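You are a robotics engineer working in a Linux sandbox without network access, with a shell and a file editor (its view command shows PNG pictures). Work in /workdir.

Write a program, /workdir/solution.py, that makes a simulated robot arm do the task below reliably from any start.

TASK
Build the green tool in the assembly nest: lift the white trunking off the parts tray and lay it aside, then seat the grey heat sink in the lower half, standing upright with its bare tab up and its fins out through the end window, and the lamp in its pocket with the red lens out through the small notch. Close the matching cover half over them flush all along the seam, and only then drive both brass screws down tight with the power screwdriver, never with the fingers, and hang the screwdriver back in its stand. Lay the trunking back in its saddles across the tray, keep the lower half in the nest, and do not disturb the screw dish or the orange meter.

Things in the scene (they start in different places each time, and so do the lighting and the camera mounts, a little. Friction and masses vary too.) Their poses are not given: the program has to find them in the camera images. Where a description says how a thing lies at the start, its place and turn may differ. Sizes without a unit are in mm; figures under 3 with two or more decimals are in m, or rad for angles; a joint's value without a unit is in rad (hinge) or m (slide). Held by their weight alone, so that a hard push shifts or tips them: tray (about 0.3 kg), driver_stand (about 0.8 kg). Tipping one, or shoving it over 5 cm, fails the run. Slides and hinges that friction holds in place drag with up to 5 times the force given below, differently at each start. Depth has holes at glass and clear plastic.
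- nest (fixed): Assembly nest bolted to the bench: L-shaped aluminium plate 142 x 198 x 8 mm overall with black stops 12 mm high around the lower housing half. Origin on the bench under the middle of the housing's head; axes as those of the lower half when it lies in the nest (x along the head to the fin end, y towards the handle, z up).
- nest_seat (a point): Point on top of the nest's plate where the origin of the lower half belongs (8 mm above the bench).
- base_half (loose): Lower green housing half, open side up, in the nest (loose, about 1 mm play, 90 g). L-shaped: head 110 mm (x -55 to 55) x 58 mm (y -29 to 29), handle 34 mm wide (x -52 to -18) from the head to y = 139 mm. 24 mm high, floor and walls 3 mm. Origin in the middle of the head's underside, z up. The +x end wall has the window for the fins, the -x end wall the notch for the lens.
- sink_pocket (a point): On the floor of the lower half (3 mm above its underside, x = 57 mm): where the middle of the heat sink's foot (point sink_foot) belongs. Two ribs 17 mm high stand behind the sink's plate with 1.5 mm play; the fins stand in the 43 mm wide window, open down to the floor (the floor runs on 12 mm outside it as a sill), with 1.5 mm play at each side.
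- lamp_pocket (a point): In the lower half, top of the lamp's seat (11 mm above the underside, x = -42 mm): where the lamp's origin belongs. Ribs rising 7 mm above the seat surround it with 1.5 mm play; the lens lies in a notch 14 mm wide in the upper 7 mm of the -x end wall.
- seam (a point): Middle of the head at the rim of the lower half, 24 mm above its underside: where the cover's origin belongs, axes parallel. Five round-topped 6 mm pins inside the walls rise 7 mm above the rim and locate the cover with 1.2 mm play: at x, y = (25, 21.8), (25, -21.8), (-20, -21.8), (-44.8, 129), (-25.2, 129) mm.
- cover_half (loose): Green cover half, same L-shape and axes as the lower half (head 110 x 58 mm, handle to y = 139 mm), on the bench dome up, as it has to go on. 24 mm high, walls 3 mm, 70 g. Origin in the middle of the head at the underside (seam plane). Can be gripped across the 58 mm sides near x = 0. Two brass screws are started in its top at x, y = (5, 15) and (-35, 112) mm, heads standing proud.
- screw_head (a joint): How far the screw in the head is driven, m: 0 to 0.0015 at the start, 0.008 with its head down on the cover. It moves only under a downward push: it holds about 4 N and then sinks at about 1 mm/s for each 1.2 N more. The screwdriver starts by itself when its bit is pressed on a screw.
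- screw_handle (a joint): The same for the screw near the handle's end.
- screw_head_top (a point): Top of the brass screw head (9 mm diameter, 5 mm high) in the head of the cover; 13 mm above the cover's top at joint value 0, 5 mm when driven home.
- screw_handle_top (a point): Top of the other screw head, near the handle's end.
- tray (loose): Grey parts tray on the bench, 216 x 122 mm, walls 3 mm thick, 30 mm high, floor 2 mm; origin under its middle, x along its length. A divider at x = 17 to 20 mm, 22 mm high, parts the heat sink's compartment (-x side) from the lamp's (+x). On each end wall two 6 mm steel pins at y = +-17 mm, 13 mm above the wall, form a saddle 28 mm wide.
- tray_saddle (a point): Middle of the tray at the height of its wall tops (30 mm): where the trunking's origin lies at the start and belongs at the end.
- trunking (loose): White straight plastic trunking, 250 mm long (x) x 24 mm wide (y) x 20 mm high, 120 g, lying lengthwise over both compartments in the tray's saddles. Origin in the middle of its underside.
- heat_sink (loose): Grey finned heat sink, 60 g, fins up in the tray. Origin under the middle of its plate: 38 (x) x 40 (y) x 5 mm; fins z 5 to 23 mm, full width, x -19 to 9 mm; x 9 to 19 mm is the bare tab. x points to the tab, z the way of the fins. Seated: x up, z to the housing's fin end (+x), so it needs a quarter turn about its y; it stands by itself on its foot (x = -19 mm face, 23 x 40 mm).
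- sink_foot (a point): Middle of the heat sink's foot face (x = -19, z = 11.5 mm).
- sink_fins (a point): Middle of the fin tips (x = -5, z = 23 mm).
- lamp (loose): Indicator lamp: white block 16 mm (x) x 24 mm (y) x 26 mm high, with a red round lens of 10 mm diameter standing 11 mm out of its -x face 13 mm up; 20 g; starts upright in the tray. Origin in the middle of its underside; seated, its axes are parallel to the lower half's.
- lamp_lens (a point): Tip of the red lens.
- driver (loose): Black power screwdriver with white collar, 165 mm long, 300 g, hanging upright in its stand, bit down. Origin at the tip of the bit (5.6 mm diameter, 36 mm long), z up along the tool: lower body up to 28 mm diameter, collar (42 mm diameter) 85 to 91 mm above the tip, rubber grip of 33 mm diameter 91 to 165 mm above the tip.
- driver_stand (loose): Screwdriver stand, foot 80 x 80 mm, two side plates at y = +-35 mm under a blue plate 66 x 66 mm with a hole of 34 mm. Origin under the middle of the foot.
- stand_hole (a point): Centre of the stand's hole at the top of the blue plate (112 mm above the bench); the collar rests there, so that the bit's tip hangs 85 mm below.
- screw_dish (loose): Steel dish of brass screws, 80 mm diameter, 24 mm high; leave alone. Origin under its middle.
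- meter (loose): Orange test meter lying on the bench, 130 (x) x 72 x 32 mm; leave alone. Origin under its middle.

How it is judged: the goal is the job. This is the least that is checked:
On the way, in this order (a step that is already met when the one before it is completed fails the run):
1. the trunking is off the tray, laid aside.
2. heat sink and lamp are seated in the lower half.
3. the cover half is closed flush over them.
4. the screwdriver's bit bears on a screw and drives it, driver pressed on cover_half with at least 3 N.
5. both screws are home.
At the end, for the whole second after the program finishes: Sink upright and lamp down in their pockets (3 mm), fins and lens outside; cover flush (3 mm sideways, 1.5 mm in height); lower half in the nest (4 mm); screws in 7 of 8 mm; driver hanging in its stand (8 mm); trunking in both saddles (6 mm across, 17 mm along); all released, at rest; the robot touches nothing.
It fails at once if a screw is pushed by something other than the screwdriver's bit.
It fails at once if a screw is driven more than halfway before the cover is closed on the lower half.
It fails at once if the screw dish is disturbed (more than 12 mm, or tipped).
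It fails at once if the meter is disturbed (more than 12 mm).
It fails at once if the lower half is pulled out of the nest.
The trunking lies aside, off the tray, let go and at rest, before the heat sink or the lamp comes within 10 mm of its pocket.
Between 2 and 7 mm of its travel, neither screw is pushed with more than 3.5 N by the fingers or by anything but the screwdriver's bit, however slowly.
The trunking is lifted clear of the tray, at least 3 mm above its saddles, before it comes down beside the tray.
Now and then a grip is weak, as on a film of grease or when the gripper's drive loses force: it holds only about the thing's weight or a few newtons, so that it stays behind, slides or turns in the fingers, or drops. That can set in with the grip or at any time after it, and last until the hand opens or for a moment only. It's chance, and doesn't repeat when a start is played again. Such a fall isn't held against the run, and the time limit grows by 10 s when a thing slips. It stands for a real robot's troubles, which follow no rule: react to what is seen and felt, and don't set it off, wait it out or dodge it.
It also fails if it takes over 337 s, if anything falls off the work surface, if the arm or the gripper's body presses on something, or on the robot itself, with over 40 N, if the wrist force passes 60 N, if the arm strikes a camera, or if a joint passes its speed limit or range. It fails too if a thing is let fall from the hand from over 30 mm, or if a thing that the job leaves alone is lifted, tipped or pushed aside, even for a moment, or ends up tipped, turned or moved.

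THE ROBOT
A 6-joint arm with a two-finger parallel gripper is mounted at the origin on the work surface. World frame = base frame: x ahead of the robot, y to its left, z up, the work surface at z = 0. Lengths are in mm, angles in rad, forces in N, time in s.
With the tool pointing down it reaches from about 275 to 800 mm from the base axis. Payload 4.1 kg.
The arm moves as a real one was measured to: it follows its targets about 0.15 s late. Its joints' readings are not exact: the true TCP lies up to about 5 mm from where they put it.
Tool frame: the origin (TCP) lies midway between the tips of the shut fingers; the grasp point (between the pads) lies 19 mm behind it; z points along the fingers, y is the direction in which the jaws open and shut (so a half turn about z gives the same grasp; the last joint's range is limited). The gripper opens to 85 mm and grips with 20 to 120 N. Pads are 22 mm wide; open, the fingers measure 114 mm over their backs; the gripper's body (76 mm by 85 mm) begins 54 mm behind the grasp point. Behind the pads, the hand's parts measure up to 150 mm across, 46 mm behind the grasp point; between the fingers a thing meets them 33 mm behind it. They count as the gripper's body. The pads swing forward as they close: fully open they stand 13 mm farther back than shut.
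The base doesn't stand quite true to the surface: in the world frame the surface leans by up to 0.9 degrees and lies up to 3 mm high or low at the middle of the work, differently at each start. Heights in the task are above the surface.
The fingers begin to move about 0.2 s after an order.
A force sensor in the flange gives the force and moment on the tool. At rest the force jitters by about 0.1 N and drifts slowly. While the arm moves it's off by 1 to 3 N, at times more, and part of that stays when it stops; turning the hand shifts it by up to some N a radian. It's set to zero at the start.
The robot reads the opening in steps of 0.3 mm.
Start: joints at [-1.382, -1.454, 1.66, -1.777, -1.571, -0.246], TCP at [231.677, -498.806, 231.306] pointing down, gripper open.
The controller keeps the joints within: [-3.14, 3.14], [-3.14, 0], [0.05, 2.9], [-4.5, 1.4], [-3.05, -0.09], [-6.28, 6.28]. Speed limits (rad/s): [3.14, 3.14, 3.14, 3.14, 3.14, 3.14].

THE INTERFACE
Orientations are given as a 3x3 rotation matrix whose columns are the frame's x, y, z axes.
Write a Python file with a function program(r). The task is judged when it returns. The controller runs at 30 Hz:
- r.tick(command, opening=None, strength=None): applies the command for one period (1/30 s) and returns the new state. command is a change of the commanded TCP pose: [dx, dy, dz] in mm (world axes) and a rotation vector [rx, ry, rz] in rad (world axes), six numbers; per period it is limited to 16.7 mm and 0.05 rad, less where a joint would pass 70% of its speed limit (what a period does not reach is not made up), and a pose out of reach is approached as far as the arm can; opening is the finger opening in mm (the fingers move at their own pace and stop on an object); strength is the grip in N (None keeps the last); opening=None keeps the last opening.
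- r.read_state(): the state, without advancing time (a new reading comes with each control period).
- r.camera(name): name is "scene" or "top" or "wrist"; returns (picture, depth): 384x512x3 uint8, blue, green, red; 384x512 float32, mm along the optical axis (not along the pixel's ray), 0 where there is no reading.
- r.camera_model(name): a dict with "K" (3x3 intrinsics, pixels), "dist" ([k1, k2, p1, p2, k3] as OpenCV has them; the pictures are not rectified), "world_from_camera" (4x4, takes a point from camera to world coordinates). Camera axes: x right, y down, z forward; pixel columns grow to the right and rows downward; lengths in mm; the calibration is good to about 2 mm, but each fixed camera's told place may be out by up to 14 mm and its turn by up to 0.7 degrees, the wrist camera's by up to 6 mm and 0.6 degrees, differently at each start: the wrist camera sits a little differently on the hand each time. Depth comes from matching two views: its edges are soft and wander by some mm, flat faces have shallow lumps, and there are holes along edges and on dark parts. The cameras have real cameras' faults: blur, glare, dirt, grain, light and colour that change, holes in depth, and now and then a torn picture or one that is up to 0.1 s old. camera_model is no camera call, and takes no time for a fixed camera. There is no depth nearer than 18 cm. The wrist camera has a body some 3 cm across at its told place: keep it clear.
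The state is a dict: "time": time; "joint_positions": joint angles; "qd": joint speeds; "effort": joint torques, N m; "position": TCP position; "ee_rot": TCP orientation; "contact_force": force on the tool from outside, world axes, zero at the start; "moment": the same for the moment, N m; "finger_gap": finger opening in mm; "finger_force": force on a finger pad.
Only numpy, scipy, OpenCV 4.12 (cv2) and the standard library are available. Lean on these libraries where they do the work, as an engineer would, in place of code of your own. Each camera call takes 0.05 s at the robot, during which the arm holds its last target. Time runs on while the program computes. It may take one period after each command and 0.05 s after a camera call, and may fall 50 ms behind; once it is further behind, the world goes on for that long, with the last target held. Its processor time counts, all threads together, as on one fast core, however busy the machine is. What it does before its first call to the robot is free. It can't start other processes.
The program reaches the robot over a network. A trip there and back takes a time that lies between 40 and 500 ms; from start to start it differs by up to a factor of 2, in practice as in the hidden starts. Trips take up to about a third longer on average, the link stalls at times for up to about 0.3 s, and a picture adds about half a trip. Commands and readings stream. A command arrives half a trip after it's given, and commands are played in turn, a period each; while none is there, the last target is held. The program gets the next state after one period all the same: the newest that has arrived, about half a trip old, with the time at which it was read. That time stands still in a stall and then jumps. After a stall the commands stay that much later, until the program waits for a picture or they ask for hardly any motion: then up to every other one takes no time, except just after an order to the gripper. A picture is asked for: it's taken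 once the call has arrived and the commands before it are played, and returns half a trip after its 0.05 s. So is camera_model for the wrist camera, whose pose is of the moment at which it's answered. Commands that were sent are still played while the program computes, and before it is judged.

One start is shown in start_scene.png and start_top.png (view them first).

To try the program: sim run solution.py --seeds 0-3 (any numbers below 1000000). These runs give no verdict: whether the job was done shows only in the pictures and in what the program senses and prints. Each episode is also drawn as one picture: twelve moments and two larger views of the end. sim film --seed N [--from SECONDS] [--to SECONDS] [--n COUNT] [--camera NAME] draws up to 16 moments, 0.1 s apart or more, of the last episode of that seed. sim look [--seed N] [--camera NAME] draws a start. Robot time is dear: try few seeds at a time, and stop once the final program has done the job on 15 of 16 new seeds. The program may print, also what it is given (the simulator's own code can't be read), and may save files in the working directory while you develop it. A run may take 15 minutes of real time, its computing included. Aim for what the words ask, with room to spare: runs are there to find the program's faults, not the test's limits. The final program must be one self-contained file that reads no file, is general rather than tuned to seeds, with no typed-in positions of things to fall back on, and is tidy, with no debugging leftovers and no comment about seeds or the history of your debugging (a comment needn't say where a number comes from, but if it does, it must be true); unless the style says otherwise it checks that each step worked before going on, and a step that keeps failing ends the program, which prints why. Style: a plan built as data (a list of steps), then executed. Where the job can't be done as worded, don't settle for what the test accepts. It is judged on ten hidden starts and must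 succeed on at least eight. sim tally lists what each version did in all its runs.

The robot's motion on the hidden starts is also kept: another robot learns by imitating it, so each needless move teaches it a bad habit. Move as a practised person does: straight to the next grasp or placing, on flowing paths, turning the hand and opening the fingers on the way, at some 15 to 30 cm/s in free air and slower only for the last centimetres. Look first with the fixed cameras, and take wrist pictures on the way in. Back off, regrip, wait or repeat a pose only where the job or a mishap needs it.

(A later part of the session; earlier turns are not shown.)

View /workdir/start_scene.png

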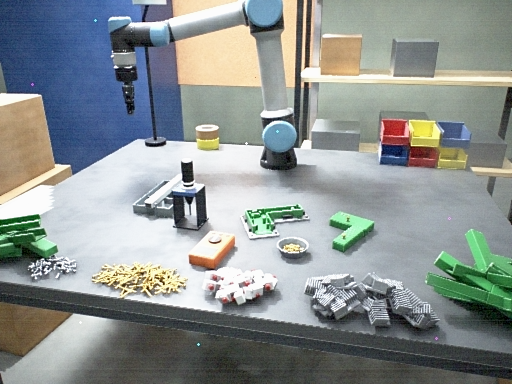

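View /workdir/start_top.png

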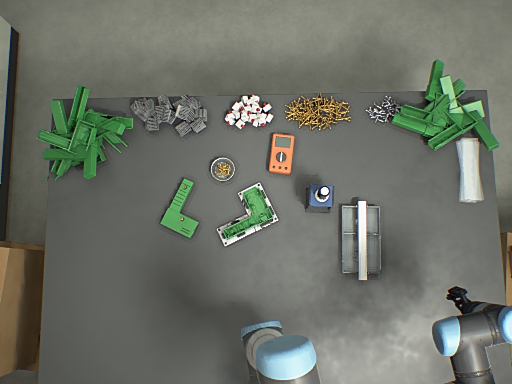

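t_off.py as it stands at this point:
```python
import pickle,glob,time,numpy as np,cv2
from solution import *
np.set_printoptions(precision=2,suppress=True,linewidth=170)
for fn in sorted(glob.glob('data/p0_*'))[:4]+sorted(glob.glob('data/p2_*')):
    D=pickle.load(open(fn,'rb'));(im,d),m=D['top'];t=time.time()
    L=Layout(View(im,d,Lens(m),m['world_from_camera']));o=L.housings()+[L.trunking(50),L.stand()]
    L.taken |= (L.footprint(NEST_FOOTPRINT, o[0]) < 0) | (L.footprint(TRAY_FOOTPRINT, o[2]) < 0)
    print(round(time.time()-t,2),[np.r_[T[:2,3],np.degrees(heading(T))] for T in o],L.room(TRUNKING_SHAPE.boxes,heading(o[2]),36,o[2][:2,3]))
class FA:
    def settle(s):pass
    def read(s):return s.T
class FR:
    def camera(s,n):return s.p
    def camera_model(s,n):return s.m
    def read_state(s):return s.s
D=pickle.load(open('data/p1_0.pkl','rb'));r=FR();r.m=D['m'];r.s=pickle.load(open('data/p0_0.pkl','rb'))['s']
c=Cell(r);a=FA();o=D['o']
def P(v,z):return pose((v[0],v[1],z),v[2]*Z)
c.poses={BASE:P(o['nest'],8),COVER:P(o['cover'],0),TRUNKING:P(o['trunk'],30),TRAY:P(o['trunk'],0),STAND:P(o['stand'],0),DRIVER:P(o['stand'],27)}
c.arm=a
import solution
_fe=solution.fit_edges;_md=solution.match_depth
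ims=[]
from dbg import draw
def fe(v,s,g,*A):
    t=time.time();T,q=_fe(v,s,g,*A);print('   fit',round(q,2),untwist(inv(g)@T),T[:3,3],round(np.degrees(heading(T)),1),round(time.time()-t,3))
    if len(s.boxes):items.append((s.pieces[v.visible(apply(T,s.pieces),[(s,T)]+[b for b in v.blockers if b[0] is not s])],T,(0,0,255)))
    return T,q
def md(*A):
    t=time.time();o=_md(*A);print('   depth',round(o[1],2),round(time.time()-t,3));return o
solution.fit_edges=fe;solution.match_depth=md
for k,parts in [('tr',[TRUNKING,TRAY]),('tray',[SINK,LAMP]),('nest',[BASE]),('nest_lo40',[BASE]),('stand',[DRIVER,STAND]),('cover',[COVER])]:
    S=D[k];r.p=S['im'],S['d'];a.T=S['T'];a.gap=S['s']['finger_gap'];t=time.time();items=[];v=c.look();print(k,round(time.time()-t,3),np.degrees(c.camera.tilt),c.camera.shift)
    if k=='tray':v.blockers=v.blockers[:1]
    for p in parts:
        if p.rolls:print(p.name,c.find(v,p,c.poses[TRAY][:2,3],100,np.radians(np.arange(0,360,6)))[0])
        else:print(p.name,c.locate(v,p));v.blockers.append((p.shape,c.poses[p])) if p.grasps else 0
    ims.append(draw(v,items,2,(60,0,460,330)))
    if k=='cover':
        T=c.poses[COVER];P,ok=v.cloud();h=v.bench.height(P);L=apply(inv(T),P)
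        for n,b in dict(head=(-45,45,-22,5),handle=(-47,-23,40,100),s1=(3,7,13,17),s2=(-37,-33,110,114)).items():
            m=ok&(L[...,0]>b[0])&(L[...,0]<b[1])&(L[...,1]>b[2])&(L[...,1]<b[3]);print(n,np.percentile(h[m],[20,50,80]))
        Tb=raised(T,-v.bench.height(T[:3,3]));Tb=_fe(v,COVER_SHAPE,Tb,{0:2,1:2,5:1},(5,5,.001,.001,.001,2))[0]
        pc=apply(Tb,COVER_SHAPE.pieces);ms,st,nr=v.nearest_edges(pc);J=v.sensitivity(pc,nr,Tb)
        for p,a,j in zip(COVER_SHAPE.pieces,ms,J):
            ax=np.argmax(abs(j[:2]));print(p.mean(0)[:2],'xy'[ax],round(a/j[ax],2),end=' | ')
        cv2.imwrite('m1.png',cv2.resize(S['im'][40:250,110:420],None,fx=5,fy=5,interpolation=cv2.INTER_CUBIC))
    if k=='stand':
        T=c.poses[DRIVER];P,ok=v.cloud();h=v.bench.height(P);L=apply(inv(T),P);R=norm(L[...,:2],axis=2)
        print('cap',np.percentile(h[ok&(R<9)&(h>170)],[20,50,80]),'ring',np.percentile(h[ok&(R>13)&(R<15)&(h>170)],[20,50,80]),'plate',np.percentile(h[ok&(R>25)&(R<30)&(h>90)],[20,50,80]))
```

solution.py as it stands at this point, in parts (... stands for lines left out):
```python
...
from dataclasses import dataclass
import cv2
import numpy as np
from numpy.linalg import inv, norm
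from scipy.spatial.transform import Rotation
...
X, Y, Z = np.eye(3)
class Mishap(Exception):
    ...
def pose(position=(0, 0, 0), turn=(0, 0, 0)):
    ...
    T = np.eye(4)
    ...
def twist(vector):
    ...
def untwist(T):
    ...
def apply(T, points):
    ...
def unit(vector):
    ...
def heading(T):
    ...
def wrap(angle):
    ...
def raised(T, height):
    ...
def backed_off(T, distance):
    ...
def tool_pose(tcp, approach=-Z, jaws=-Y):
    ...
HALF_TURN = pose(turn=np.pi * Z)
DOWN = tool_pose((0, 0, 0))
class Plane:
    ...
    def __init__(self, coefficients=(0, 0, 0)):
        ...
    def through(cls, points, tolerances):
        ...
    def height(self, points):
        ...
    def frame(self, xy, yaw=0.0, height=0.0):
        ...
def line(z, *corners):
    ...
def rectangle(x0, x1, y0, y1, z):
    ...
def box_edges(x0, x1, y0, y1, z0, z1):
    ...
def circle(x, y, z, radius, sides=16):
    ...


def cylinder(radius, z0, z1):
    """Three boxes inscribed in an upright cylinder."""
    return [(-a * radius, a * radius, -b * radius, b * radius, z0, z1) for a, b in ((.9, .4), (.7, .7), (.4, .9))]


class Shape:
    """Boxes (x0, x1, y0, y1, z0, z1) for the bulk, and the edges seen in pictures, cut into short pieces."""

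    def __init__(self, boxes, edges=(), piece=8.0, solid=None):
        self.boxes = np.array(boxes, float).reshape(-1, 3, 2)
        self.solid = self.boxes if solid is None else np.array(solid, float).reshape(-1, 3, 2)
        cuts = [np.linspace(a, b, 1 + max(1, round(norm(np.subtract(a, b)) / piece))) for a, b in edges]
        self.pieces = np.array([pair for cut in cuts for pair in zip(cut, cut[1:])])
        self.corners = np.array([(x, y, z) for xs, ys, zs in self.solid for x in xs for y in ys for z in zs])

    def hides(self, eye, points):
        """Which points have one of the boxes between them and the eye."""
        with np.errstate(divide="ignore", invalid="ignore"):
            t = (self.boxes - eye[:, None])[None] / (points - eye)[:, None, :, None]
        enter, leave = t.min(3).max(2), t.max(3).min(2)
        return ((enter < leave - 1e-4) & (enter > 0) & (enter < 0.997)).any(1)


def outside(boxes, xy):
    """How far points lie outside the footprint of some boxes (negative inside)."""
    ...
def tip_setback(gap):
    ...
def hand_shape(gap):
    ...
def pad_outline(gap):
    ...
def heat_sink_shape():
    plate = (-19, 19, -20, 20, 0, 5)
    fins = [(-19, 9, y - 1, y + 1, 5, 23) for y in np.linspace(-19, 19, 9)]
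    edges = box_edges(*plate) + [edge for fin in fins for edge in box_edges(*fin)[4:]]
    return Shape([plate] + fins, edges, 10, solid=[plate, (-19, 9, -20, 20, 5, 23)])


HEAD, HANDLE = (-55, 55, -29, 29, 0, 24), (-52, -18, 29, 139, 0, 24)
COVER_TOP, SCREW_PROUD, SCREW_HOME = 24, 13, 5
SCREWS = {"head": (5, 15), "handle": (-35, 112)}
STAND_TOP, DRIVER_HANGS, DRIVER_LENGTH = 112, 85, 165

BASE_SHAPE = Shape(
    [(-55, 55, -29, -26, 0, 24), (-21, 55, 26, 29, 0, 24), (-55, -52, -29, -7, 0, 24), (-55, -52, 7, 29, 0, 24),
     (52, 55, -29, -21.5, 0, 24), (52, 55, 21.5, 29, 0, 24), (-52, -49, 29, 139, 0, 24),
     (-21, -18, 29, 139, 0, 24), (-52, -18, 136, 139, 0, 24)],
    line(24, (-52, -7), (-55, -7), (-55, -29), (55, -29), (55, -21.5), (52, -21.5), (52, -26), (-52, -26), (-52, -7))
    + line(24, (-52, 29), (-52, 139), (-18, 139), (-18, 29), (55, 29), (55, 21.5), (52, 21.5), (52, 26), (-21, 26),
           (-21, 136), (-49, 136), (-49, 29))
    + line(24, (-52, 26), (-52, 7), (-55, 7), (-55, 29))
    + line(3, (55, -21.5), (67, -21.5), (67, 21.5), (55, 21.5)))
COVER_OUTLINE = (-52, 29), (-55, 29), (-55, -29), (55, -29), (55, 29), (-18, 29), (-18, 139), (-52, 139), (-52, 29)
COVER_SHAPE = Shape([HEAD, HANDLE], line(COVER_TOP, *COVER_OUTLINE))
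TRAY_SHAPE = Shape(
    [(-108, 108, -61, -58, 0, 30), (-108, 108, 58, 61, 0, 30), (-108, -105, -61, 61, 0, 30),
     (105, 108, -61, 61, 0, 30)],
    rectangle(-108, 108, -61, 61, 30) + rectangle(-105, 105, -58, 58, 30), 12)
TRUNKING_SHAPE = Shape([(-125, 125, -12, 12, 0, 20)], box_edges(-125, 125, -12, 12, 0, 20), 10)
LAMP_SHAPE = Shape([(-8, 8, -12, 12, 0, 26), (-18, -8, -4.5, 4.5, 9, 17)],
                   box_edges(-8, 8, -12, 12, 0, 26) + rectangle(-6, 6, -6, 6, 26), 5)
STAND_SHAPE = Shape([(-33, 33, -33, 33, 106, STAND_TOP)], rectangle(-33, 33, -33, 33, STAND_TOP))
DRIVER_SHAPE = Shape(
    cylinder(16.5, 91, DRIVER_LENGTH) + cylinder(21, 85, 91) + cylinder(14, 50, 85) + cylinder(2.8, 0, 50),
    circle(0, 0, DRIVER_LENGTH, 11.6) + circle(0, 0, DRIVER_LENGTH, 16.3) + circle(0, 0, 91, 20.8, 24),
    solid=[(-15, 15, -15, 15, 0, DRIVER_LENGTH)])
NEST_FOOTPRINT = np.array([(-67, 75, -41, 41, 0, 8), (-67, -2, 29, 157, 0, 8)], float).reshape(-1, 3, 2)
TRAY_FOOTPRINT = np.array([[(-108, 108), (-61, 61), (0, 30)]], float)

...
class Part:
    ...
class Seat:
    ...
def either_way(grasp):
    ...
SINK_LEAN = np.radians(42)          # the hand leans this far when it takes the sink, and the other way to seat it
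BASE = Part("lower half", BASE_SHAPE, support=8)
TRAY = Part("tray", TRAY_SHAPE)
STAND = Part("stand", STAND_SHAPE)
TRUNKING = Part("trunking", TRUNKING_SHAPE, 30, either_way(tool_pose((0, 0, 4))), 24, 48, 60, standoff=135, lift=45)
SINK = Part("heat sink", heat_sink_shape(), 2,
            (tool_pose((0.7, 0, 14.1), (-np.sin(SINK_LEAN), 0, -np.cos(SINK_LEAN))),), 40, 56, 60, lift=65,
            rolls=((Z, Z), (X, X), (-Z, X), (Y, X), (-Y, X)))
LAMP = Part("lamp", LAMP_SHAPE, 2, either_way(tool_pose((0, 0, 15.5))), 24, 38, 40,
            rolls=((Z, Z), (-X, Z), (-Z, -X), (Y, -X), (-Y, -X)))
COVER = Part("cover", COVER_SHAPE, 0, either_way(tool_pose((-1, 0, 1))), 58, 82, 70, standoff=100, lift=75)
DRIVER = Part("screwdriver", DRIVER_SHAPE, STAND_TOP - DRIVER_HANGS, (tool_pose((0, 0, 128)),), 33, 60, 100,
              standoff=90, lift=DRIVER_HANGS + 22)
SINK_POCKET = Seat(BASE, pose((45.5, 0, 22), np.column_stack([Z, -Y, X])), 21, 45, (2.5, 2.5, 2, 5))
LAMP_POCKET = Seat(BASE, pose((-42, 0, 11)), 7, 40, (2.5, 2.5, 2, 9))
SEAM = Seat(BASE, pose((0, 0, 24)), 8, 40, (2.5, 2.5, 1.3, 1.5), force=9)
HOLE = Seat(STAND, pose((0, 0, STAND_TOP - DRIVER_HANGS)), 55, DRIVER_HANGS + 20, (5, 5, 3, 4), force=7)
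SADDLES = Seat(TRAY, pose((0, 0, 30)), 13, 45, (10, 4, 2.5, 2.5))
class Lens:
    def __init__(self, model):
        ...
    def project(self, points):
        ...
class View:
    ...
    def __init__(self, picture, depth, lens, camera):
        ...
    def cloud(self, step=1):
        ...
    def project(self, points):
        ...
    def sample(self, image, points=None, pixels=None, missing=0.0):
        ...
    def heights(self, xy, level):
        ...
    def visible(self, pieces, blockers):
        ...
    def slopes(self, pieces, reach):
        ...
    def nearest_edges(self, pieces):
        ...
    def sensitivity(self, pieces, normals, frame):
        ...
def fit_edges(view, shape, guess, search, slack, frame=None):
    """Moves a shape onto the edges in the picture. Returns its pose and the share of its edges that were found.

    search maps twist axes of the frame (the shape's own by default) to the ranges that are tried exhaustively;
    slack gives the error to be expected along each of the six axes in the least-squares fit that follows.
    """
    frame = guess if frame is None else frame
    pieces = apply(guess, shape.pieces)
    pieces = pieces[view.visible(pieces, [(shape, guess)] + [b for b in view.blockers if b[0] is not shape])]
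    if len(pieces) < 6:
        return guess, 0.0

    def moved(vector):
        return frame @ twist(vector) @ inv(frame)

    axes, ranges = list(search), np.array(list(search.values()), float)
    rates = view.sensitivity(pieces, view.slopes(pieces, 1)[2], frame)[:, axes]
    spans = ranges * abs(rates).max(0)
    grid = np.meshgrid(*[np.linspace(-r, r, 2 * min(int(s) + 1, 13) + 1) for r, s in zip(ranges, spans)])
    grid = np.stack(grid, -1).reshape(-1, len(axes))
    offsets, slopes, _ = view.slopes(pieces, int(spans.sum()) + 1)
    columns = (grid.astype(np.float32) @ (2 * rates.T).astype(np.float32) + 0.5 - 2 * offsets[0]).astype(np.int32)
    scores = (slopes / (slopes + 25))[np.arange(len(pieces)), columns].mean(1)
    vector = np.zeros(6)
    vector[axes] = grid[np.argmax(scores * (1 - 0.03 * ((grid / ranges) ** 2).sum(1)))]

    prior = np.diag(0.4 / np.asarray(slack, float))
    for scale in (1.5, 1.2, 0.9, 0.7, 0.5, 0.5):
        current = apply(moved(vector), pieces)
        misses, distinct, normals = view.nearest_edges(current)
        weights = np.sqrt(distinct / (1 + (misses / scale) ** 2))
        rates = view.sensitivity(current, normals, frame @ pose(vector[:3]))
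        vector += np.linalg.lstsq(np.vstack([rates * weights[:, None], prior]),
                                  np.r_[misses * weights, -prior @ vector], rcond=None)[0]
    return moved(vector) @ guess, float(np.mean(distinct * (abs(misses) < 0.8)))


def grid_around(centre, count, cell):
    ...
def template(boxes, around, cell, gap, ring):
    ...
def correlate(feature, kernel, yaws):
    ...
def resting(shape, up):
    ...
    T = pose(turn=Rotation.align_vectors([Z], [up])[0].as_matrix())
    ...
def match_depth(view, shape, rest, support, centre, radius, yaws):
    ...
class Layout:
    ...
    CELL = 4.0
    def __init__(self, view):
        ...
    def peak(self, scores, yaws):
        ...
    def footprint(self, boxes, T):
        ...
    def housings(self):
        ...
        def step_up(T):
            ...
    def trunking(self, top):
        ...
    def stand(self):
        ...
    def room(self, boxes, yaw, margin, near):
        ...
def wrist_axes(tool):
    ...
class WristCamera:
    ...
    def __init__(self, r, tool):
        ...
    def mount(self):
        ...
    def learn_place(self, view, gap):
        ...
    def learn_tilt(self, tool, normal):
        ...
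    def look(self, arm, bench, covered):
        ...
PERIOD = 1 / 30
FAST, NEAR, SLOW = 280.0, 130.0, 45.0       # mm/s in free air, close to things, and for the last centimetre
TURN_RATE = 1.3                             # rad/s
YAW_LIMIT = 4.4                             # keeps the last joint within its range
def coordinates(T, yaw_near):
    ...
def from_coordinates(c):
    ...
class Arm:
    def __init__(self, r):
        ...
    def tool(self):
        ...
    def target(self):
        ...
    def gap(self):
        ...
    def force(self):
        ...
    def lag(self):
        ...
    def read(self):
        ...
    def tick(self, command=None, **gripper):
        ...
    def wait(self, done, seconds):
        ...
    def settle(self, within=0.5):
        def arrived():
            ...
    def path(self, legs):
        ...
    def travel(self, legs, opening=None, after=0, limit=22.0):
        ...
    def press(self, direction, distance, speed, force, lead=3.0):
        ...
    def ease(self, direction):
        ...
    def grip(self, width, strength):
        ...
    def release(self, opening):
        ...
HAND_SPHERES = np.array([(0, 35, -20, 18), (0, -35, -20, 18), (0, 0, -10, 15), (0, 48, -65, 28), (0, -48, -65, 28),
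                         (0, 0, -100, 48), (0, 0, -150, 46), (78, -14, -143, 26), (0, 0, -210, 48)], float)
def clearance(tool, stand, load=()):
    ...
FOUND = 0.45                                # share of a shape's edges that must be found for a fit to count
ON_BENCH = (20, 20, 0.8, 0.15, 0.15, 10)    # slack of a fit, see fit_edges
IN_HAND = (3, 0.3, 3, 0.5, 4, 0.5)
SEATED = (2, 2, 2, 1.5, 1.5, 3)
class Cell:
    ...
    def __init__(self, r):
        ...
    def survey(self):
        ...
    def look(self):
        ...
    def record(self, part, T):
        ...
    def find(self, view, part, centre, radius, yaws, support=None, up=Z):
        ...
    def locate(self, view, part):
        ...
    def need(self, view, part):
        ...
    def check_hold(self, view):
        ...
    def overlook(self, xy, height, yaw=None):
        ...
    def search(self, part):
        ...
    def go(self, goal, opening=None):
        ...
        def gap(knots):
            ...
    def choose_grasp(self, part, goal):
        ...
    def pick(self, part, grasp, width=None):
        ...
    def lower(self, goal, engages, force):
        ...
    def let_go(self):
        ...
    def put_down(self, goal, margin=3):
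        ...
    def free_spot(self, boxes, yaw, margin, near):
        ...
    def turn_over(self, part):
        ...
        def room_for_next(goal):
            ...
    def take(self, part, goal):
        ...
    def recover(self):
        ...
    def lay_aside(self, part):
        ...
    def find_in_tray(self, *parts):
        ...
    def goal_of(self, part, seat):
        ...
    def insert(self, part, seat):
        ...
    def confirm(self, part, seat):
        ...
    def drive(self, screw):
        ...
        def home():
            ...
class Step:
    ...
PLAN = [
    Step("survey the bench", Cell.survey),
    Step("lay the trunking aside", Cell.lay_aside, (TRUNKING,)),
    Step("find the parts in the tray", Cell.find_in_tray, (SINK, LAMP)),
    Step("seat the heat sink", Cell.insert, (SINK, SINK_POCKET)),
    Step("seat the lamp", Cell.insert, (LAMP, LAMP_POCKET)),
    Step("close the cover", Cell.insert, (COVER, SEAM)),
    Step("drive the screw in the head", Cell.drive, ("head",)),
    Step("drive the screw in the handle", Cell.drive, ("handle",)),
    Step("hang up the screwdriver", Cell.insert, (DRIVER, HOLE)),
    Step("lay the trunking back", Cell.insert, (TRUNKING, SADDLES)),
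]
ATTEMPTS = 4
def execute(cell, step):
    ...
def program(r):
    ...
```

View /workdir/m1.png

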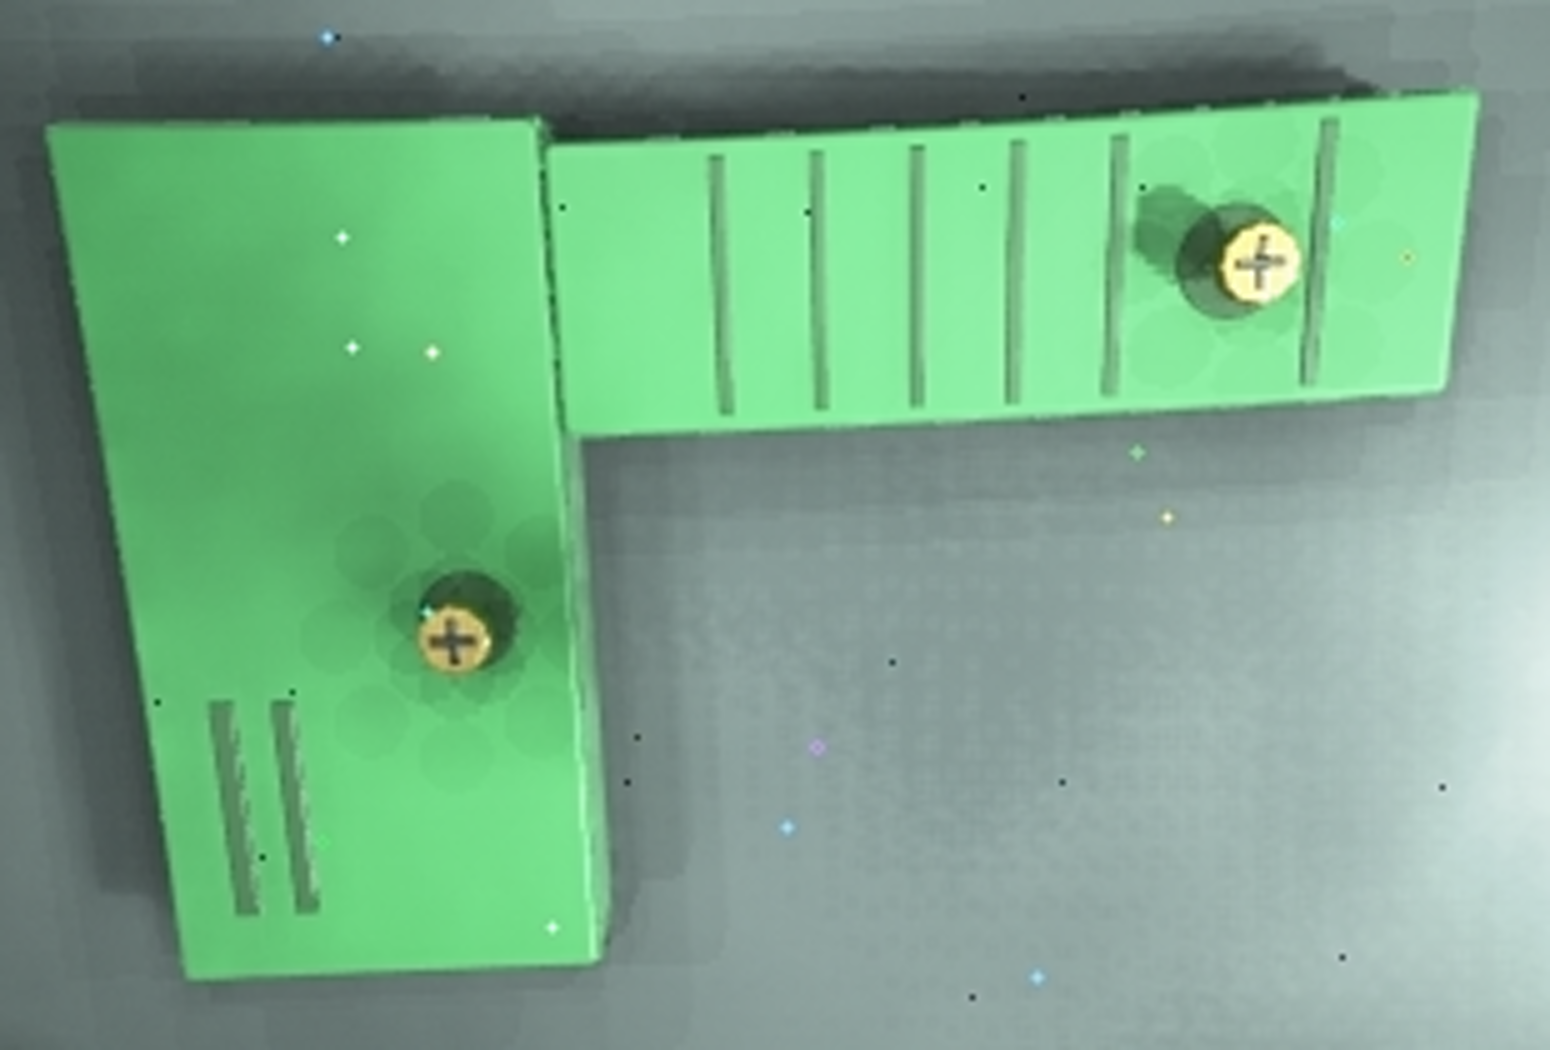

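```bash
cd /workdir; cat >> t_off.py <<'E'
        o=[(-51.9,29),(-54.9,28.9),(-54.9,-28.9),(54.9,-28.9),(54.9,28.9)]
        S2=Shape([],line(22.7,*o[1:4])+line(22.7,(54.9,-28.9),(54.9,28.9))+line(22.7,(-18.1,32),(-18.1,138.9),(-51.9,138.9),(-51.9,32)))
        T2,q=_fe(v,S2,Tb,{0:2,1:2,5:1},(5,5,3,.001,.001,2));print('\nrounded',q,untwist(inv(Tb)@T2))
        g=np.stack(np.meshgrid(np.arange(-60,60,.1),np.arange(-35,145,.1),indexing='ij'),-1)
        O=v.sample(v.picture,apply(T2,np.dstack([g,g[...,0]*0+24])))[...,1]
        def edges(p,o):
            d=np.gradient(cv2.GaussianBlur(p[:,None],(0,0),2)[:,0]);from scipy.signal import find_peaks
            return [(round(o+i*.1,1),int(np.sign(d[i]))) for i in find_peaks(abs(d),height=1.2)[0]]
        print('vent y',edges(O[900:1020].mean(0)[:600],-35));print('vent x',edges(O[:,145:155].mean(1),-60),edges(O[:,215:225].mean(1),-60))
        print('grooves y',edges(O[120:180].mean(0),-35));print('grooves x',edges(O[:,1105:1115].mean(1),-60),edges(O[:,845:855].mean(1),-60))
        print('recess',edges(O[:,495:505].mean(1),-60),edges(O[645:655].mean(0)[:700],-35),edges(O[245:255].mean(0)[1300:],95))
E
python3 t_off.py | tail -6
```

```text
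   fit 0.67 [-2.563 -2.53  -1.123  0.078 -0.062  0.104] [ 697.29  -154.064   32.978] 0.1 0.031
screwdriver True
   depth 0.46 0.069
   fit 0.94 [-4.639  4.321 -1.526  0.003 -0.016 -0.185] [ 696.252 -154.563    5.581] 14.8 0.029
stand True
cap [192.02  192.542 193.081] ring [190.548 191.167 191.762] plate [111.118 111.712 112.304]
Traceback (most recent call last):
  File "/workdir/t_off.py", line 53, in <module>
    T2,q=_fe(v,S2,Tb,{0:2,1:2,5:1},(5,5,3,.001,.001,2));print('\nrounded',q,untwist(inv(Tb)@T2))
                  ^^
NameError: name 'Tb' is not defined. Did you mean: 'T'?
```

```bash
cd /workdir; python3 - <<'E'
s=open('t_off.py').read()
i=s.index("    if k=='stand':");j=s.index("        o=[(-51.9")
open('t_off.py','w').write(s[:i]+s[j:])
E
python3 t_off.py | tail -6
```

```text
rounded 0.9815685153007507 [-0.075 -0.751 -0.815 -0.     0.    -0.011]
vent y [(np.float64(-28.5), 1), (np.float64(-20.5), -1), (np.float64(-17.8), 1), (np.float64(-17.0), 1), (np.float64(-12.3), -1), (np.float64(-9.9), 1)]
vent x [(np.float64(-57.9), -1), (np.float64(-54.9), 1), (np.float64(14.6), -1), (np.float64(45.1), 1), (np.float64(54.1), -1)] [(np.float64(-55.2), 1), (np.float64(54.4), -1)]
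grooves y [(np.float64(-28.5), 1), (np.float64(28.4), -1), (np.float64(29.6), 1), (np.float64(48.9), -1), (np.float64(50.7), 1), (np.float64(61.0), -1), (np.float64(62.8), 1), (np.float64(73.0), -1), (np.float64(74.8), 1), (np.float64(85.0), -1), (np.float64(86.8), 1), (np.float64(96.9), -1), (np.float64(97.7), 1), (np.float64(99.0), 1), (np.float64(100.3), -1), (np.float64(120.7), -1), (np.float64(123.1), 1), (np.float64(138.4), -1)]
grooves x [(np.float64(-58.0), -1), (np.float64(-51.7), 1), (np.float64(-18.3), -1)] [(np.float64(-59.6), -1), (np.float64(-55.9), -1), (np.float64(-55.0), -1), (np.float64(-51.8), 1), (np.float64(-50.1), -1), (np.float64(-49.4), 1), (np.float64(-20.1), 1), (np.float64(-18.3), -1)]
recess [(np.float64(-54.7), 1), (np.float64(-1.7), -1), (np.float64(3.5), 1), (np.float64(6.9), -1), (np.float64(8.1), 1), (np.float64(11.0), -1), (np.float64(12.3), 1), (np.float64(16.4), 1), (np.float64(17.8), 1), (np.float64(54.1), -1)] [(np.float64(-28.3), 1), (np.float64(2.7), -1), (np.float64(4.7), -1), (np.float64(7.8), -1), (np.float64(9.2), 1), (np.float64(10.5), -1), (np.float64(11.8), -1), (np.float64(13.2), 1), (np.float64(16.3), -1), (np.float64(21.0), 1), (np.float64(23.5), 1), (np.float64(27.5), 1), (np.float64(28.3), -1), (np.float64(29.4), 1), (np.float64(30.9), -1)] [(np.float64(96.7), -1), (np.float64(99.1), 1), (np.float64(101.8), -1), (np.float64(102.7), -1), (np.float64(105.1), -1), (np.float64(107.5), -1), (np.float64(108.7), 1), (np.float64(111.0), 1), (np.float64(112.8), -1), (np.float64(114.6), -1), (np.float64(115.7), -1), (np.float64(116.4), 1), (np.float64(117.8), 1), (np.float64(119.9), -1), (np.float64(120.9), -1), (np.float64(121.7), 1), (np.float64(123.3), 1), (np.float64(138.3), -1)]
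```

```bash
cd /workdir; python3 - <<'E'
s=open('solution.py').read()
s=s.replace('''    """Boxes (x0, x1, y0, y1, z0, z1) for the bulk, and the edges seen in pictures, cut into short pieces."""

    def __init__(self, boxes, edges=(), piece=8.0, solid=None):''','''    """Boxes (x0, x1, y0, y1, z0, z1) that block the view, and the edges seen in pictures, cut into short pieces.

    solid gives the bulk as the depth shows it, if that differs; rounded edges are sharp only as a silhouette.
    """

    def __init__(self, boxes, edges=(), piece=8.0, solid=None, rounded=()):''')
s=s.replace('''        cuts = [np.linspace(a, b, 1 + max(1, round(norm(np.subtract(a, b)) / piece))) for a, b in edges]
        self.pieces = np.array([pair for cut in cuts for pair in zip(cut, cut[1:])])
''','''        self.pieces, self.rounded = cut_up(edges, piece), cut_up(rounded, piece)
''')
s=s.replace('''class Shape:
''','''def cut_up(edges, length):
    cuts = [np.linspace(a, b, 1 + max(1, round(norm(np.subtract(a, b)) / length))) for a, b in edges]
    return np.array([pair for cut in cuts for pair in zip(cut, cut[1:])]).reshape(-1, 2, 3)


class Shape:
''')
s=s.replace('''        return ((enter < leave - 1e-4) & (enter > 0) & (enter < 0.997)).any(1)
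''','''        return ((enter < leave - 1e-4) & (enter > 0) & (enter < 0.997)).any(1)

    def edges_from(self, eye):
        return np.r_[self.pieces, self.rounded[self.hides(eye, self.rounded.mean(1) - 12 * Z)]]
''')
s=s.replace("pieces = apply(guess, shape.pieces)","pieces = apply(guess, shape.edges_from(apply(inv(guess), view.camera[:3, 3])))")
s=s.replace('''COVER_SHAPE = Shape([HEAD, HANDLE], line(COVER_TOP, *COVER_OUTLINE))''','''COVER_GROOVES = ([(15, 45, y - 1.25, y + 1.25) for y in (-19, -11)]
                 + [(-50, -20, y - 1, y + 1) for y in (50, 62, 74, 86, 122)])
COVER_SHAPE = Shape(
    [(*HEAD[:5], 22.7), (*HANDLE[:5], 22.7)],
    [edge for groove in COVER_GROOVES for edge in rectangle(*groove, COVER_TOP)]
    + [edge for xy in SCREWS.values() for edge in circle(*xy, COVER_TOP, 6.3, 10)]
    + line(0, *COVER_OUTLINE[:4]) + line(0, *COVER_OUTLINE[4:]),
    solid=[HEAD, HANDLE], rounded=line(22.7, *COVER_OUTLINE))''')
s=s.replace("circle(0, 0, DRIVER_LENGTH, 11.6) + circle(0, 0, DRIVER_LENGTH, 16.3)","circle(0, 0, DRIVER_LENGTH + 0.5, 11.6) + circle(0, 0, DRIVER_LENGTH - 1, 16.3)").replace("cylinder(16.5, 91, DRIVER_LENGTH)","cylinder(16.5, 91, DRIVER_LENGTH - 1)")
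open('solution.py','w').write(s)
E
cat > run.sh <<'E'
#!/bin/bash
# usage: run.sh seeds [extra.py]
cat solution.py devtail.py $2 > dev_$1.py; sim run dev_$1.py --seeds $1; rm dev_$1.py
E
chmod +x run.sh; time ./run.sh 1-2
```

```text
seed 1: ran (62.16 s, 0.76 s of it while the program computed)
  peaks (forces smoothed over 0.04 s; joint_speed as a share of its limit): {'wrist_N': 13.41, 'joint_speed': 0.61}
  printed:
       1.0 s  done: survey the bench
      11.8 s  done: lay the trunking aside
      13.8 s  done: find the parts in the tray
      28.8 s  done: seat the heat sink
      42.2 s  done: seat the lamp
      54.7 s  done: close the cover
      57.4 s  drive the screw in the head: the stand is not where it should be
      58.6 s  drive the screw in the head: the stand is not where it should be
      59.7 s  drive the screw in the head: the stand is not where it should be
      60.8 s  drive the screw in the head: the stand is not where it should be
    Stopped: could not drive the screw in the head in 4 attempts.
    log 17419_917_946 real 278
seed 2: ran (88.93 s, 2.94 s of it while the program computed)
  peaks (forces smoothed over 0.04 s; joint_speed as a share of its limit): {'wrist_N': 16.17, 'joint_speed': 0.44}
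  printed:
       0.9 s  done: survey the bench
       9.8 s  done: lay the trunking aside
      11.7 s  done: find the parts in the tray
      25.0 s  done: seat the heat sink
      37.8 s  done: seat the lamp
      50.9 s  done: close the cover
      63.0 s  drive the screw in the head: the head screw did not come tight (-3.9 mm)
      69.8 s  drive the screw in the head: the screwdriver is not where it should be
      78.3 s  drive the screw in the head: the screwdriver cannot be found
      87.3 s  drive the screw in the head: the screwdriver cannot be found
    Stopped: could not drive the screw in the head in 4 attempts.
    log 17528_918_112 real 387
seed 1 drawn, picture: /workdir/pics/film_15_1.png
seed 2 drawn, picture: /workdir/pics/film_15_2.png
2 run

real	6m48.264s
user	0m0.147s
sys	0m0.053s
```

```bash
cd /workdir; cat > show.py <<'E'
import sys,pickle,glob,numpy as np,cv2
from solution import *
import solution
np.set_printoptions(precision=2,suppress=True,linewidth=170)
SH={p.name:p.shape for p in (BASE,TRAY,STAND,TRUNKING,SINK,LAMP,COVER,DRIVER)}
def load(tag):return pickle.load(open(glob.glob(f'data/r_{tag}*')[0],'rb'))
_L={}
def view(L,k):
    V=L['views'][k];key=V['m']['K'][0,0]
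    if key not in _L:_L[key]=Lens(V['m'])
    v=View(V['im'],V['d'],_L[key],V['camera'])
    if 'tool' in V:v.tool=V['tool'];v.bench=Plane(V['bench']);v.gap=V['gap'];v.blockers=[(hand_shape(V['gap']),V['tool'])]
    return v
def blockers(v,f):return [(hand_shape(v.gap) if n=='hand' else SH[n],T) for n,T in f['bl']]
def draw(v,items,f=2,crop=None,gamma=.8):
    im=cv2.resize((255*(v.picture/255)**gamma).astype(np.uint8),None,fx=f,fy=f,interpolation=cv2.INTER_CUBIC)
    for s,T,bl in items:
        p=apply(T,s.edges_from(apply(inv(T),v.camera[:3,3])));p=p[v.visible(p,[(s,T)]+[b for b in bl if b[0] is not s])]
        for a,b in (v.project(p)+.5)*f-.5:
            a,b=a*.75+b*.25,a*.25+b*.75
            cv2.line(im,tuple(np.rint(a*16).astype(int)),tuple(np.rint(b*16).astype(int)),(0,0,255),1,cv2.LINE_AA,4)
    return im[crop[1]*f:crop[3]*f,crop[0]*f:crop[2]*f] if crop else im
def tile(ims,n):
    ims=ims+[ims[0]*0]*(-len(ims)%n);return np.vstack([np.hstack(ims[i:i+n]) for i in range(0,len(ims),n)])
if __name__=='__main__':
    L=load(sys.argv[1])
    if len(sys.argv)==2:print('\n'.join(L['ev']));sys.exit()
    ims=[];ks=[int(k) for k in sys.argv[3:]];mode=sys.argv[2]
    for k in ks:
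        v=view(L,k);it={f['name']:(SH[f['name']],f['T'],blockers(v,f)) for f in L['fits'] if f['k']==k and f['name']!='pads'}
        im=draw(v,it.values(),*{'s':(1,None),'m':(2,(90,40,440,370)),'z':(4,(190,150,390,350))}[mode]);cv2.putText(im,str(k),(5,20),0,.7,(0,255,255),2);ims.append(im)
    cv2.imwrite('m.png',tile(ims,min(len(ims),{'s':4,'m':3,'z':2}[mode])))
E
python3 show.py 17528 | cut -c1-170 | head -130
```

View /workdir/pics/film_15_2.png

```text
   0.9    fit pads q=0.87 moved [-4.46  1.1   0.02 -0.   -0.    0.46] at [-4.46  1.1   0.02] 0.5
   0.9 look 1 tcp [ 231.68 -498.81  231.3 ] normal [ 0.07 -0.06] z0 -4.4 tilt [0.01 0.01] shift [-4.46  1.1   0.02  0.46]
   2.9 go -> None gap 85.4
   3.4    fit pads q=0.85 moved [-0.06  0.06  0.13 -0.   -0.    0.08] at [-4.52  1.16  0.15] 0.5
   3.4 look 2 tcp [ 563.99 -232.01  169.01] normal [-0.32 -0.28] z0 -0.5 tilt [ 0.23 -0.14] shift [-4.49  1.13  0.08  0.5 ]
   3.4    depth trunking 0.85
   3.4    fit trunking q=0.97 moved [-0.95 -1.34 -1.02 -0.36 -0.03 -0.1 ] at [ 556.92 -237.23   28.4 ] -6.1
   3.4    depth tray 0.57
   3.4    fit tray q=0.94 moved [-0.55  0.21  0.27 -0.04 -0.01 -0.11] at [ 554.4  -236.96   -0.32] -6.1
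   5.7 grip -> None gap 22.6
   6.9 go -> None gap 22.6
   9.3 press -> True gap 22.6
   9.4 lower -> -1.1415341187840642 gap 22.6
   9.8 release -> None gap 37.2
  11.1 go -> None gap 40.6
  11.7 look 3 tcp [ 546.93 -236.18  129.37] normal [-0.31 -0.28] z0 -0.6 tilt [ 0.24 -0.14] shift [-4.49  1.13  0.08  0.5 ]
  11.7    fit trunking q=0.82 moved [ 1.07 -5.28 -9.32 -0.53  0.05 -0.04] at [ 537.48 -358.54  -11.75] -6.1
  11.7    fit tray q=0.93 moved [-0.02  0.02 -0.02  0.01  0.01 -0.02] at [ 554.38 -236.95   -0.35] -6.1
  11.7    depth heat sink 0.56
  11.7    fit heat sink q=0.88 moved [-0.32  2.84 -0.26  0.    0.   -4.5 ] at [ 511.52 -222.97    0.97] 79.5
  11.7    depth lamp 0.81
  11.7    fit lamp q=0.99 moved [ 0.35  0.09 -0.1  -0.03 -0.    2.98] at [ 622.71 -245.08    1.62] -33.0
  13.6 go -> None gap 56.1
  14.2 look 4 tcp [ 518.64 -183.1    59.9 ] normal [-0.61 -0.41] z0 -0.4 tilt [ 0.29 -0.04] shift [-4.49  1.13  0.08  0.5 ]
  14.2    fit heat sink q=0.65 moved [ 0.8  -0.5   0.47  0.02  0.13  0.16] at [ 512.15 -222.28    1.45] 79.7
  15.8 grip -> None gap 37.5
  18.6 go -> None gap 37.5
  19.2 look 5 tcp [548.25 -45.49  75.98] normal [-0.5  -0.39] z0 0.8 tilt [ 0.32 -0.02] shift [-4.49  1.13  0.08  0.5 ]
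  19.2    fit heat sink q=0.87 moved [-0.33 -0.09  0.98  0.16  0.66  0.33] at [533.68 -44.54  74.47] 4.3
  19.2    depth lower half 0.47
  19.2    fit lower half q=0.95 moved [-0.19 -0.36  0.7  -0.06  0.08 -0.17] at [480.69 -41.57   8.97] -5.7
  23.1 press -> True gap 37.5
  23.2 lower -> -0.4700505706409792 gap 37.5
  23.6 release -> None gap 52.2
  24.5 go -> None gap 53.4
  25.0 look 6 tcp [580.28 -51.93  70.02] normal [-0.51 -0.38] z0 1.0 tilt [ 0.31 -0.01] shift [-4.49  1.13  0.08  0.5 ]
  25.0    fit lower half q=0.90 moved [-0.36  0.22 -0.34  0.01  0.1  -0.14] at [480.36 -41.31   8.63] -5.8
  25.0    fit heat sink q=0.88 moved [ 1.45  0.14 -0.6  -0.2  -1.41  0.12] at [526.93 -46.08  30.33] -178.4
  28.4 go -> None gap 38.1
  29.0 look 7 tcp [ 622.32 -245.42   77.12] normal [-0.44 -0.38] z0 -0.2 tilt [ 0.32 -0.  ] shift [-4.49  1.13  0.08  0.5 ]
  29.0    fit lamp q=0.85 moved [-0.89  0.37 -1.98  0.03  0.05 -1.94] at [ 622.18 -244.27   -0.36] -35.0
  30.7 grip -> None gap 22.9
  32.6 go -> None gap 22.9
  33.2 look 8 tcp [438.37 -37.25  74.85] normal [-0.48 -0.45] z0 0.4 tilt [0.32 0.  ] shift [-4.49  1.13  0.08  0.5 ]
  33.2    fit lamp q=0.82 moved [ 0.12 -0.05 -1.64  0.48  0.05 -0.48] at [438.62 -36.98  60.99] -5.3
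  33.2    fit lower half q=0.86 moved [ 0.64 -0.39  0.43  0.04  0.02  0.  ] at [480.95 -41.77   9.06] -5.8
  35.9 press -> True gap 22.9
  35.9 lower -> -0.7754837911972314 gap 22.9
  36.3 release -> None gap 34.8
  37.2 go -> None gap 36.9
  37.8 look 9 tcp [438.5  -37.79  87.85] normal [-0.48 -0.44] z0 0.5 tilt [0.32 0.  ] shift [-4.49  1.13  0.08  0.5 ]
  37.8    fit lower half q=0.90 moved [-0.02 -0.11 -0.06 -0.03  0.03  0.03] at [480.92 -41.88   9.  ] -5.8
  37.8    fit lamp q=0.90 moved [ 1.09  0.2   0.45 -0.01  0.54  1.12] at [440.15 -37.63  20.16] -4.7
  40.0 go -> None gap 82.0
  40.5    fit pads q=0.85 moved [-0.07  0.07  0.22 -0.   -0.    0.09] at [-4.56  1.19  0.3 ] 0.6
  40.5 look 10 tcp [552.77 405.59 104.94] normal [-0.49 -0.76] z0 6.5 tilt [ 0.31 -0.  ] shift [-4.51  1.15  0.15  0.53]
  40.5    depth cover 0.88
  40.5    fit cover q=0.80 moved [ 0.38  0.6   0.44 -0.07 -0.09 -0.66] at [556.23 409.88   7.03] 171.3
  42.5 grip -> None gap 56.4
  45.9 go -> None gap 56.4
  46.5 look 11 tcp [479.67 -41.94  73.93] normal [-0.48 -0.46] z0 0.7 tilt [ 0.32 -0.  ] shift [-4.51  1.15  0.15  0.53]
  46.5    fit cover q=0.67 moved [-0.11  0.01  0.74 -0.37  0.34 -0.18] at [480.78 -42.02  72.2 ] -5.6
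  49.0 press -> True gap 56.4
  49.0 lower -> 0.12338852471396398 gap 56.4
  49.4 release -> None gap 70.5
  50.4 go -> None gap 74.4
  50.9 look 12 tcp [478.61 -41.99 109.83] normal [-0.48 -0.46] z0 0.8 tilt [ 0.32 -0.  ] shift [-4.51  1.15  0.15  0.53]
  50.9    fit cover q=0.75 moved [ 0.53  0.17 -0.21  0.07 -0.63 -0.2 ] at [481.27 -41.93  32.79] -6.0
  52.6 go -> None gap 60.1
  53.1 look 13 tcp [606.33 194.99 249.22] normal [-0.53 -0.64] z0 4.2 tilt [ 0.32 -0.  ] shift [-4.51  1.15  0.15  0.53]
  53.1    depth screwdriver 0.72
  53.1    fit screwdriver q=0.90 moved [-3.59 -2.95  0.08 -0.03 -0.29 -0.08] at [607.81 196.84  31.27] 180.0
  53.1    depth stand 0.44
  53.1    fit stand q=0.85 moved [ 4.11 -3.65  1.26  0.    0.03  0.1 ] at [608.69 196.67   5.46] 6.1
  55.0 grip -> None gap 31.1
  57.2 go -> None gap 31.1
  57.7 look 14 tcp [484.7  -28.66 219.79] normal [-0.47 -0.48] z0 0.9 tilt [ 0.33 -0.  ] shift [-4.51  1.15  0.15  0.53]
  57.7    fit screwdriver q=0.78 moved [ 0.91 -0.35 -0.11  0.12  1.63 -0.  ] at [482.48 -27.83  91.89] 174.1
  57.7    fit cover q=0.84 moved [ 0.21 -0.09 -0.78 -0.   -0.16  0.07] at [481.48 -42.04  32.01] -5.9
  63.0 press -> False gap 31.1
  64.7 go -> None gap 31.1
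  67.4 press -> True gap 31.1
  67.5 lower -> 0.5573868337093968 gap 31.1
  67.9 release -> None gap 45.4
  69.0 go -> None gap 58.6
  69.5 look 15 tcp [606.87 194.26 249.81] normal [-0.52 -0.63] z0 4.2 tilt [ 0.33 -0.  ] shift [-4.51  1.15  0.15  0.53]
  69.5    fit screwdriver q=0.13 moved [ 1.48  1.49 -0.71 -0.06 -0.03  0.  ] at [606.19 195.52  31.09] 174.0
  69.5    depth screwdriver 0.27
  69.5    fit screwdriver q=0.02 moved [-3.54 -1.08 -0.01 -0.02  0.01 -0.  ] at [649.45 205.45  32.29] 172.5
  69.8 look 16 tcp [606.86 194.26 249.82] normal [-0.53 -0.65] z0 4.1 tilt [ 0.33 -0.  ] shift [-4.51  1.15  0.15  0.53]
  69.8    fit screwdriver q=0.13 moved [ 1.53  1.45 -1.04 -0.05 -0.02  0.  ] at [606.15 195.57  30.76] 174.0
  69.8    depth screwdriver 0.27
  69.8    fit screwdriver q=0.02 moved [-3.55 -1.12  0.01 -0.02  0.   -0.  ] at [649.47 205.48  32.32] 172.5
  70.4 go -> None gap 60.1
  70.9 look 17 tcp [590.4  198.66 234.05] normal [-0.53 -0.63] z0 4.0 tilt [ 0.33 -0.  ] shift [-4.51  1.15  0.15  0.53]
  70.9    depth screwdriver 0.28
  70.9    fit screwdriver q=0.06 moved [ 4.85 -1.1   0.01  0.    0.    0.  ] at [628.21 136.12   3.69] -96.0
  70.9    depth screwdriver 0.27
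  70.9    fit screwdriver q=0.16 moved [-3.22 -3.95 -0.16 -0.01 -0.04 -0.  ] at [608.2  143.25  35.41] -6.0
  70.9    depth screwdriver 0.27
  70.9    fit screwdriver q=0.09 moved [-2.71 -3.65  0.09 -0.    0.02  0.  ] at [612.47 147.91  30.75] -96.0
  72.0 go -> None gap 60.1
  72.6 look 18 tcp [480.4  198.66 233.01] normal [-0.52 -0.65] z0 3.3 tilt [ 0.33 -0.  ] shift [-4.51  1.15  0.15  0.53]
  72.6    depth screwdriver 0.28
  72.6    fit screwdriver q=0.15 moved [ 3.03  2.29 -0.13  0.02 -0.01 -0.  ] at [521.78 137.58   2.89] -96.0
  72.6    depth screwdriver 0.27
  72.6    fit screwdriver q=0.16 moved [ 1.58 -0.96 -0.05  0.   -0.   -0.  ] at [503.   148.25  34.92] 81.0
  72.6    depth screwdriver 0.27
  72.6    fit screwdriver q=0.22 moved [-1.65  0.39 -0.04  0.    0.01 -0.  ] at [506.37 146.43  29.95] -96.0
  73.8 go -> None gap 60.1
  74.4 look 19 tcp [590.37 318.66 235.71] normal [-0.53 -0.71] z0 5.6 tilt [ 0.33 -0.  ] shift [-4.51  1.15  0.15  0.53]
  74.4    depth screwdriver 0.28
  74.4    fit screwdriver q=0.26 moved [1.76 2.47 0.03 0.02 0.02 0.  ] at [632.08 258.83   5.25] -96.0
  74.4    depth screwdriver 0.27
  74.4    fit screwdriver q=0.25 moved [ 0.59  1.56  0.12  0.02  0.   -0.01] at [612.56 268.32  37.28] -6.0
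  74.4    depth screwdriver 0.27
  74.4    fit screwdriver q=0.20 moved [ 2.29  3.74  0.22 -0.04  0.01  0.01] at [619.28 262.16  32.36] -96.0
  75.9 go -> None gap 60.1
  76.5 look 20 tcp [590.39  78.68 232.61] normal [-0.52 -0.57] z0 2.7 tilt [ 0.33 -0.  ] shift [-4.51  1.15  0.15  0.53]
  76.5    depth screwdriver 0.28
  76.5    fit screwdriver q=0.33 moved [ 3.15  3.98  0.1  -0.03  0.05  0.  ] at [632.95  24.81   2.67] 0.0
  76.5    depth screwdriver 0.27
  76.5    fit screwdriver q=0.21 moved [ 2.18 -2.88  0.09 -0.03 -0.06 -0.01] at [614.99  28.54  34.53] 81.0
  76.5    depth screwdriver 0.27
  76.5    fit screwdriver q=0.28 moved [-4.32  3.    0.15 -0.05 -0.   -0.  ] at [619.24  28.82  29.63] -96.0
  77.7 go -> None gap 60.1
  78.3 look 21 tcp [700.37 198.65 234.92] normal [-0.54 -0.63] z0 4.9 tilt [ 0.33 -0.  ] shift [-4.51  1.15  0.15  0.53]
  78.3    depth screwdriver 0.28
  78.3    fit screwdriver q=0.08 moved [ 4.37  1.72  0.01  0.    0.   -0.  ] at [741.06 136.31   4.6 ] -96.0
  78.3    depth screwdriver 0.27
```

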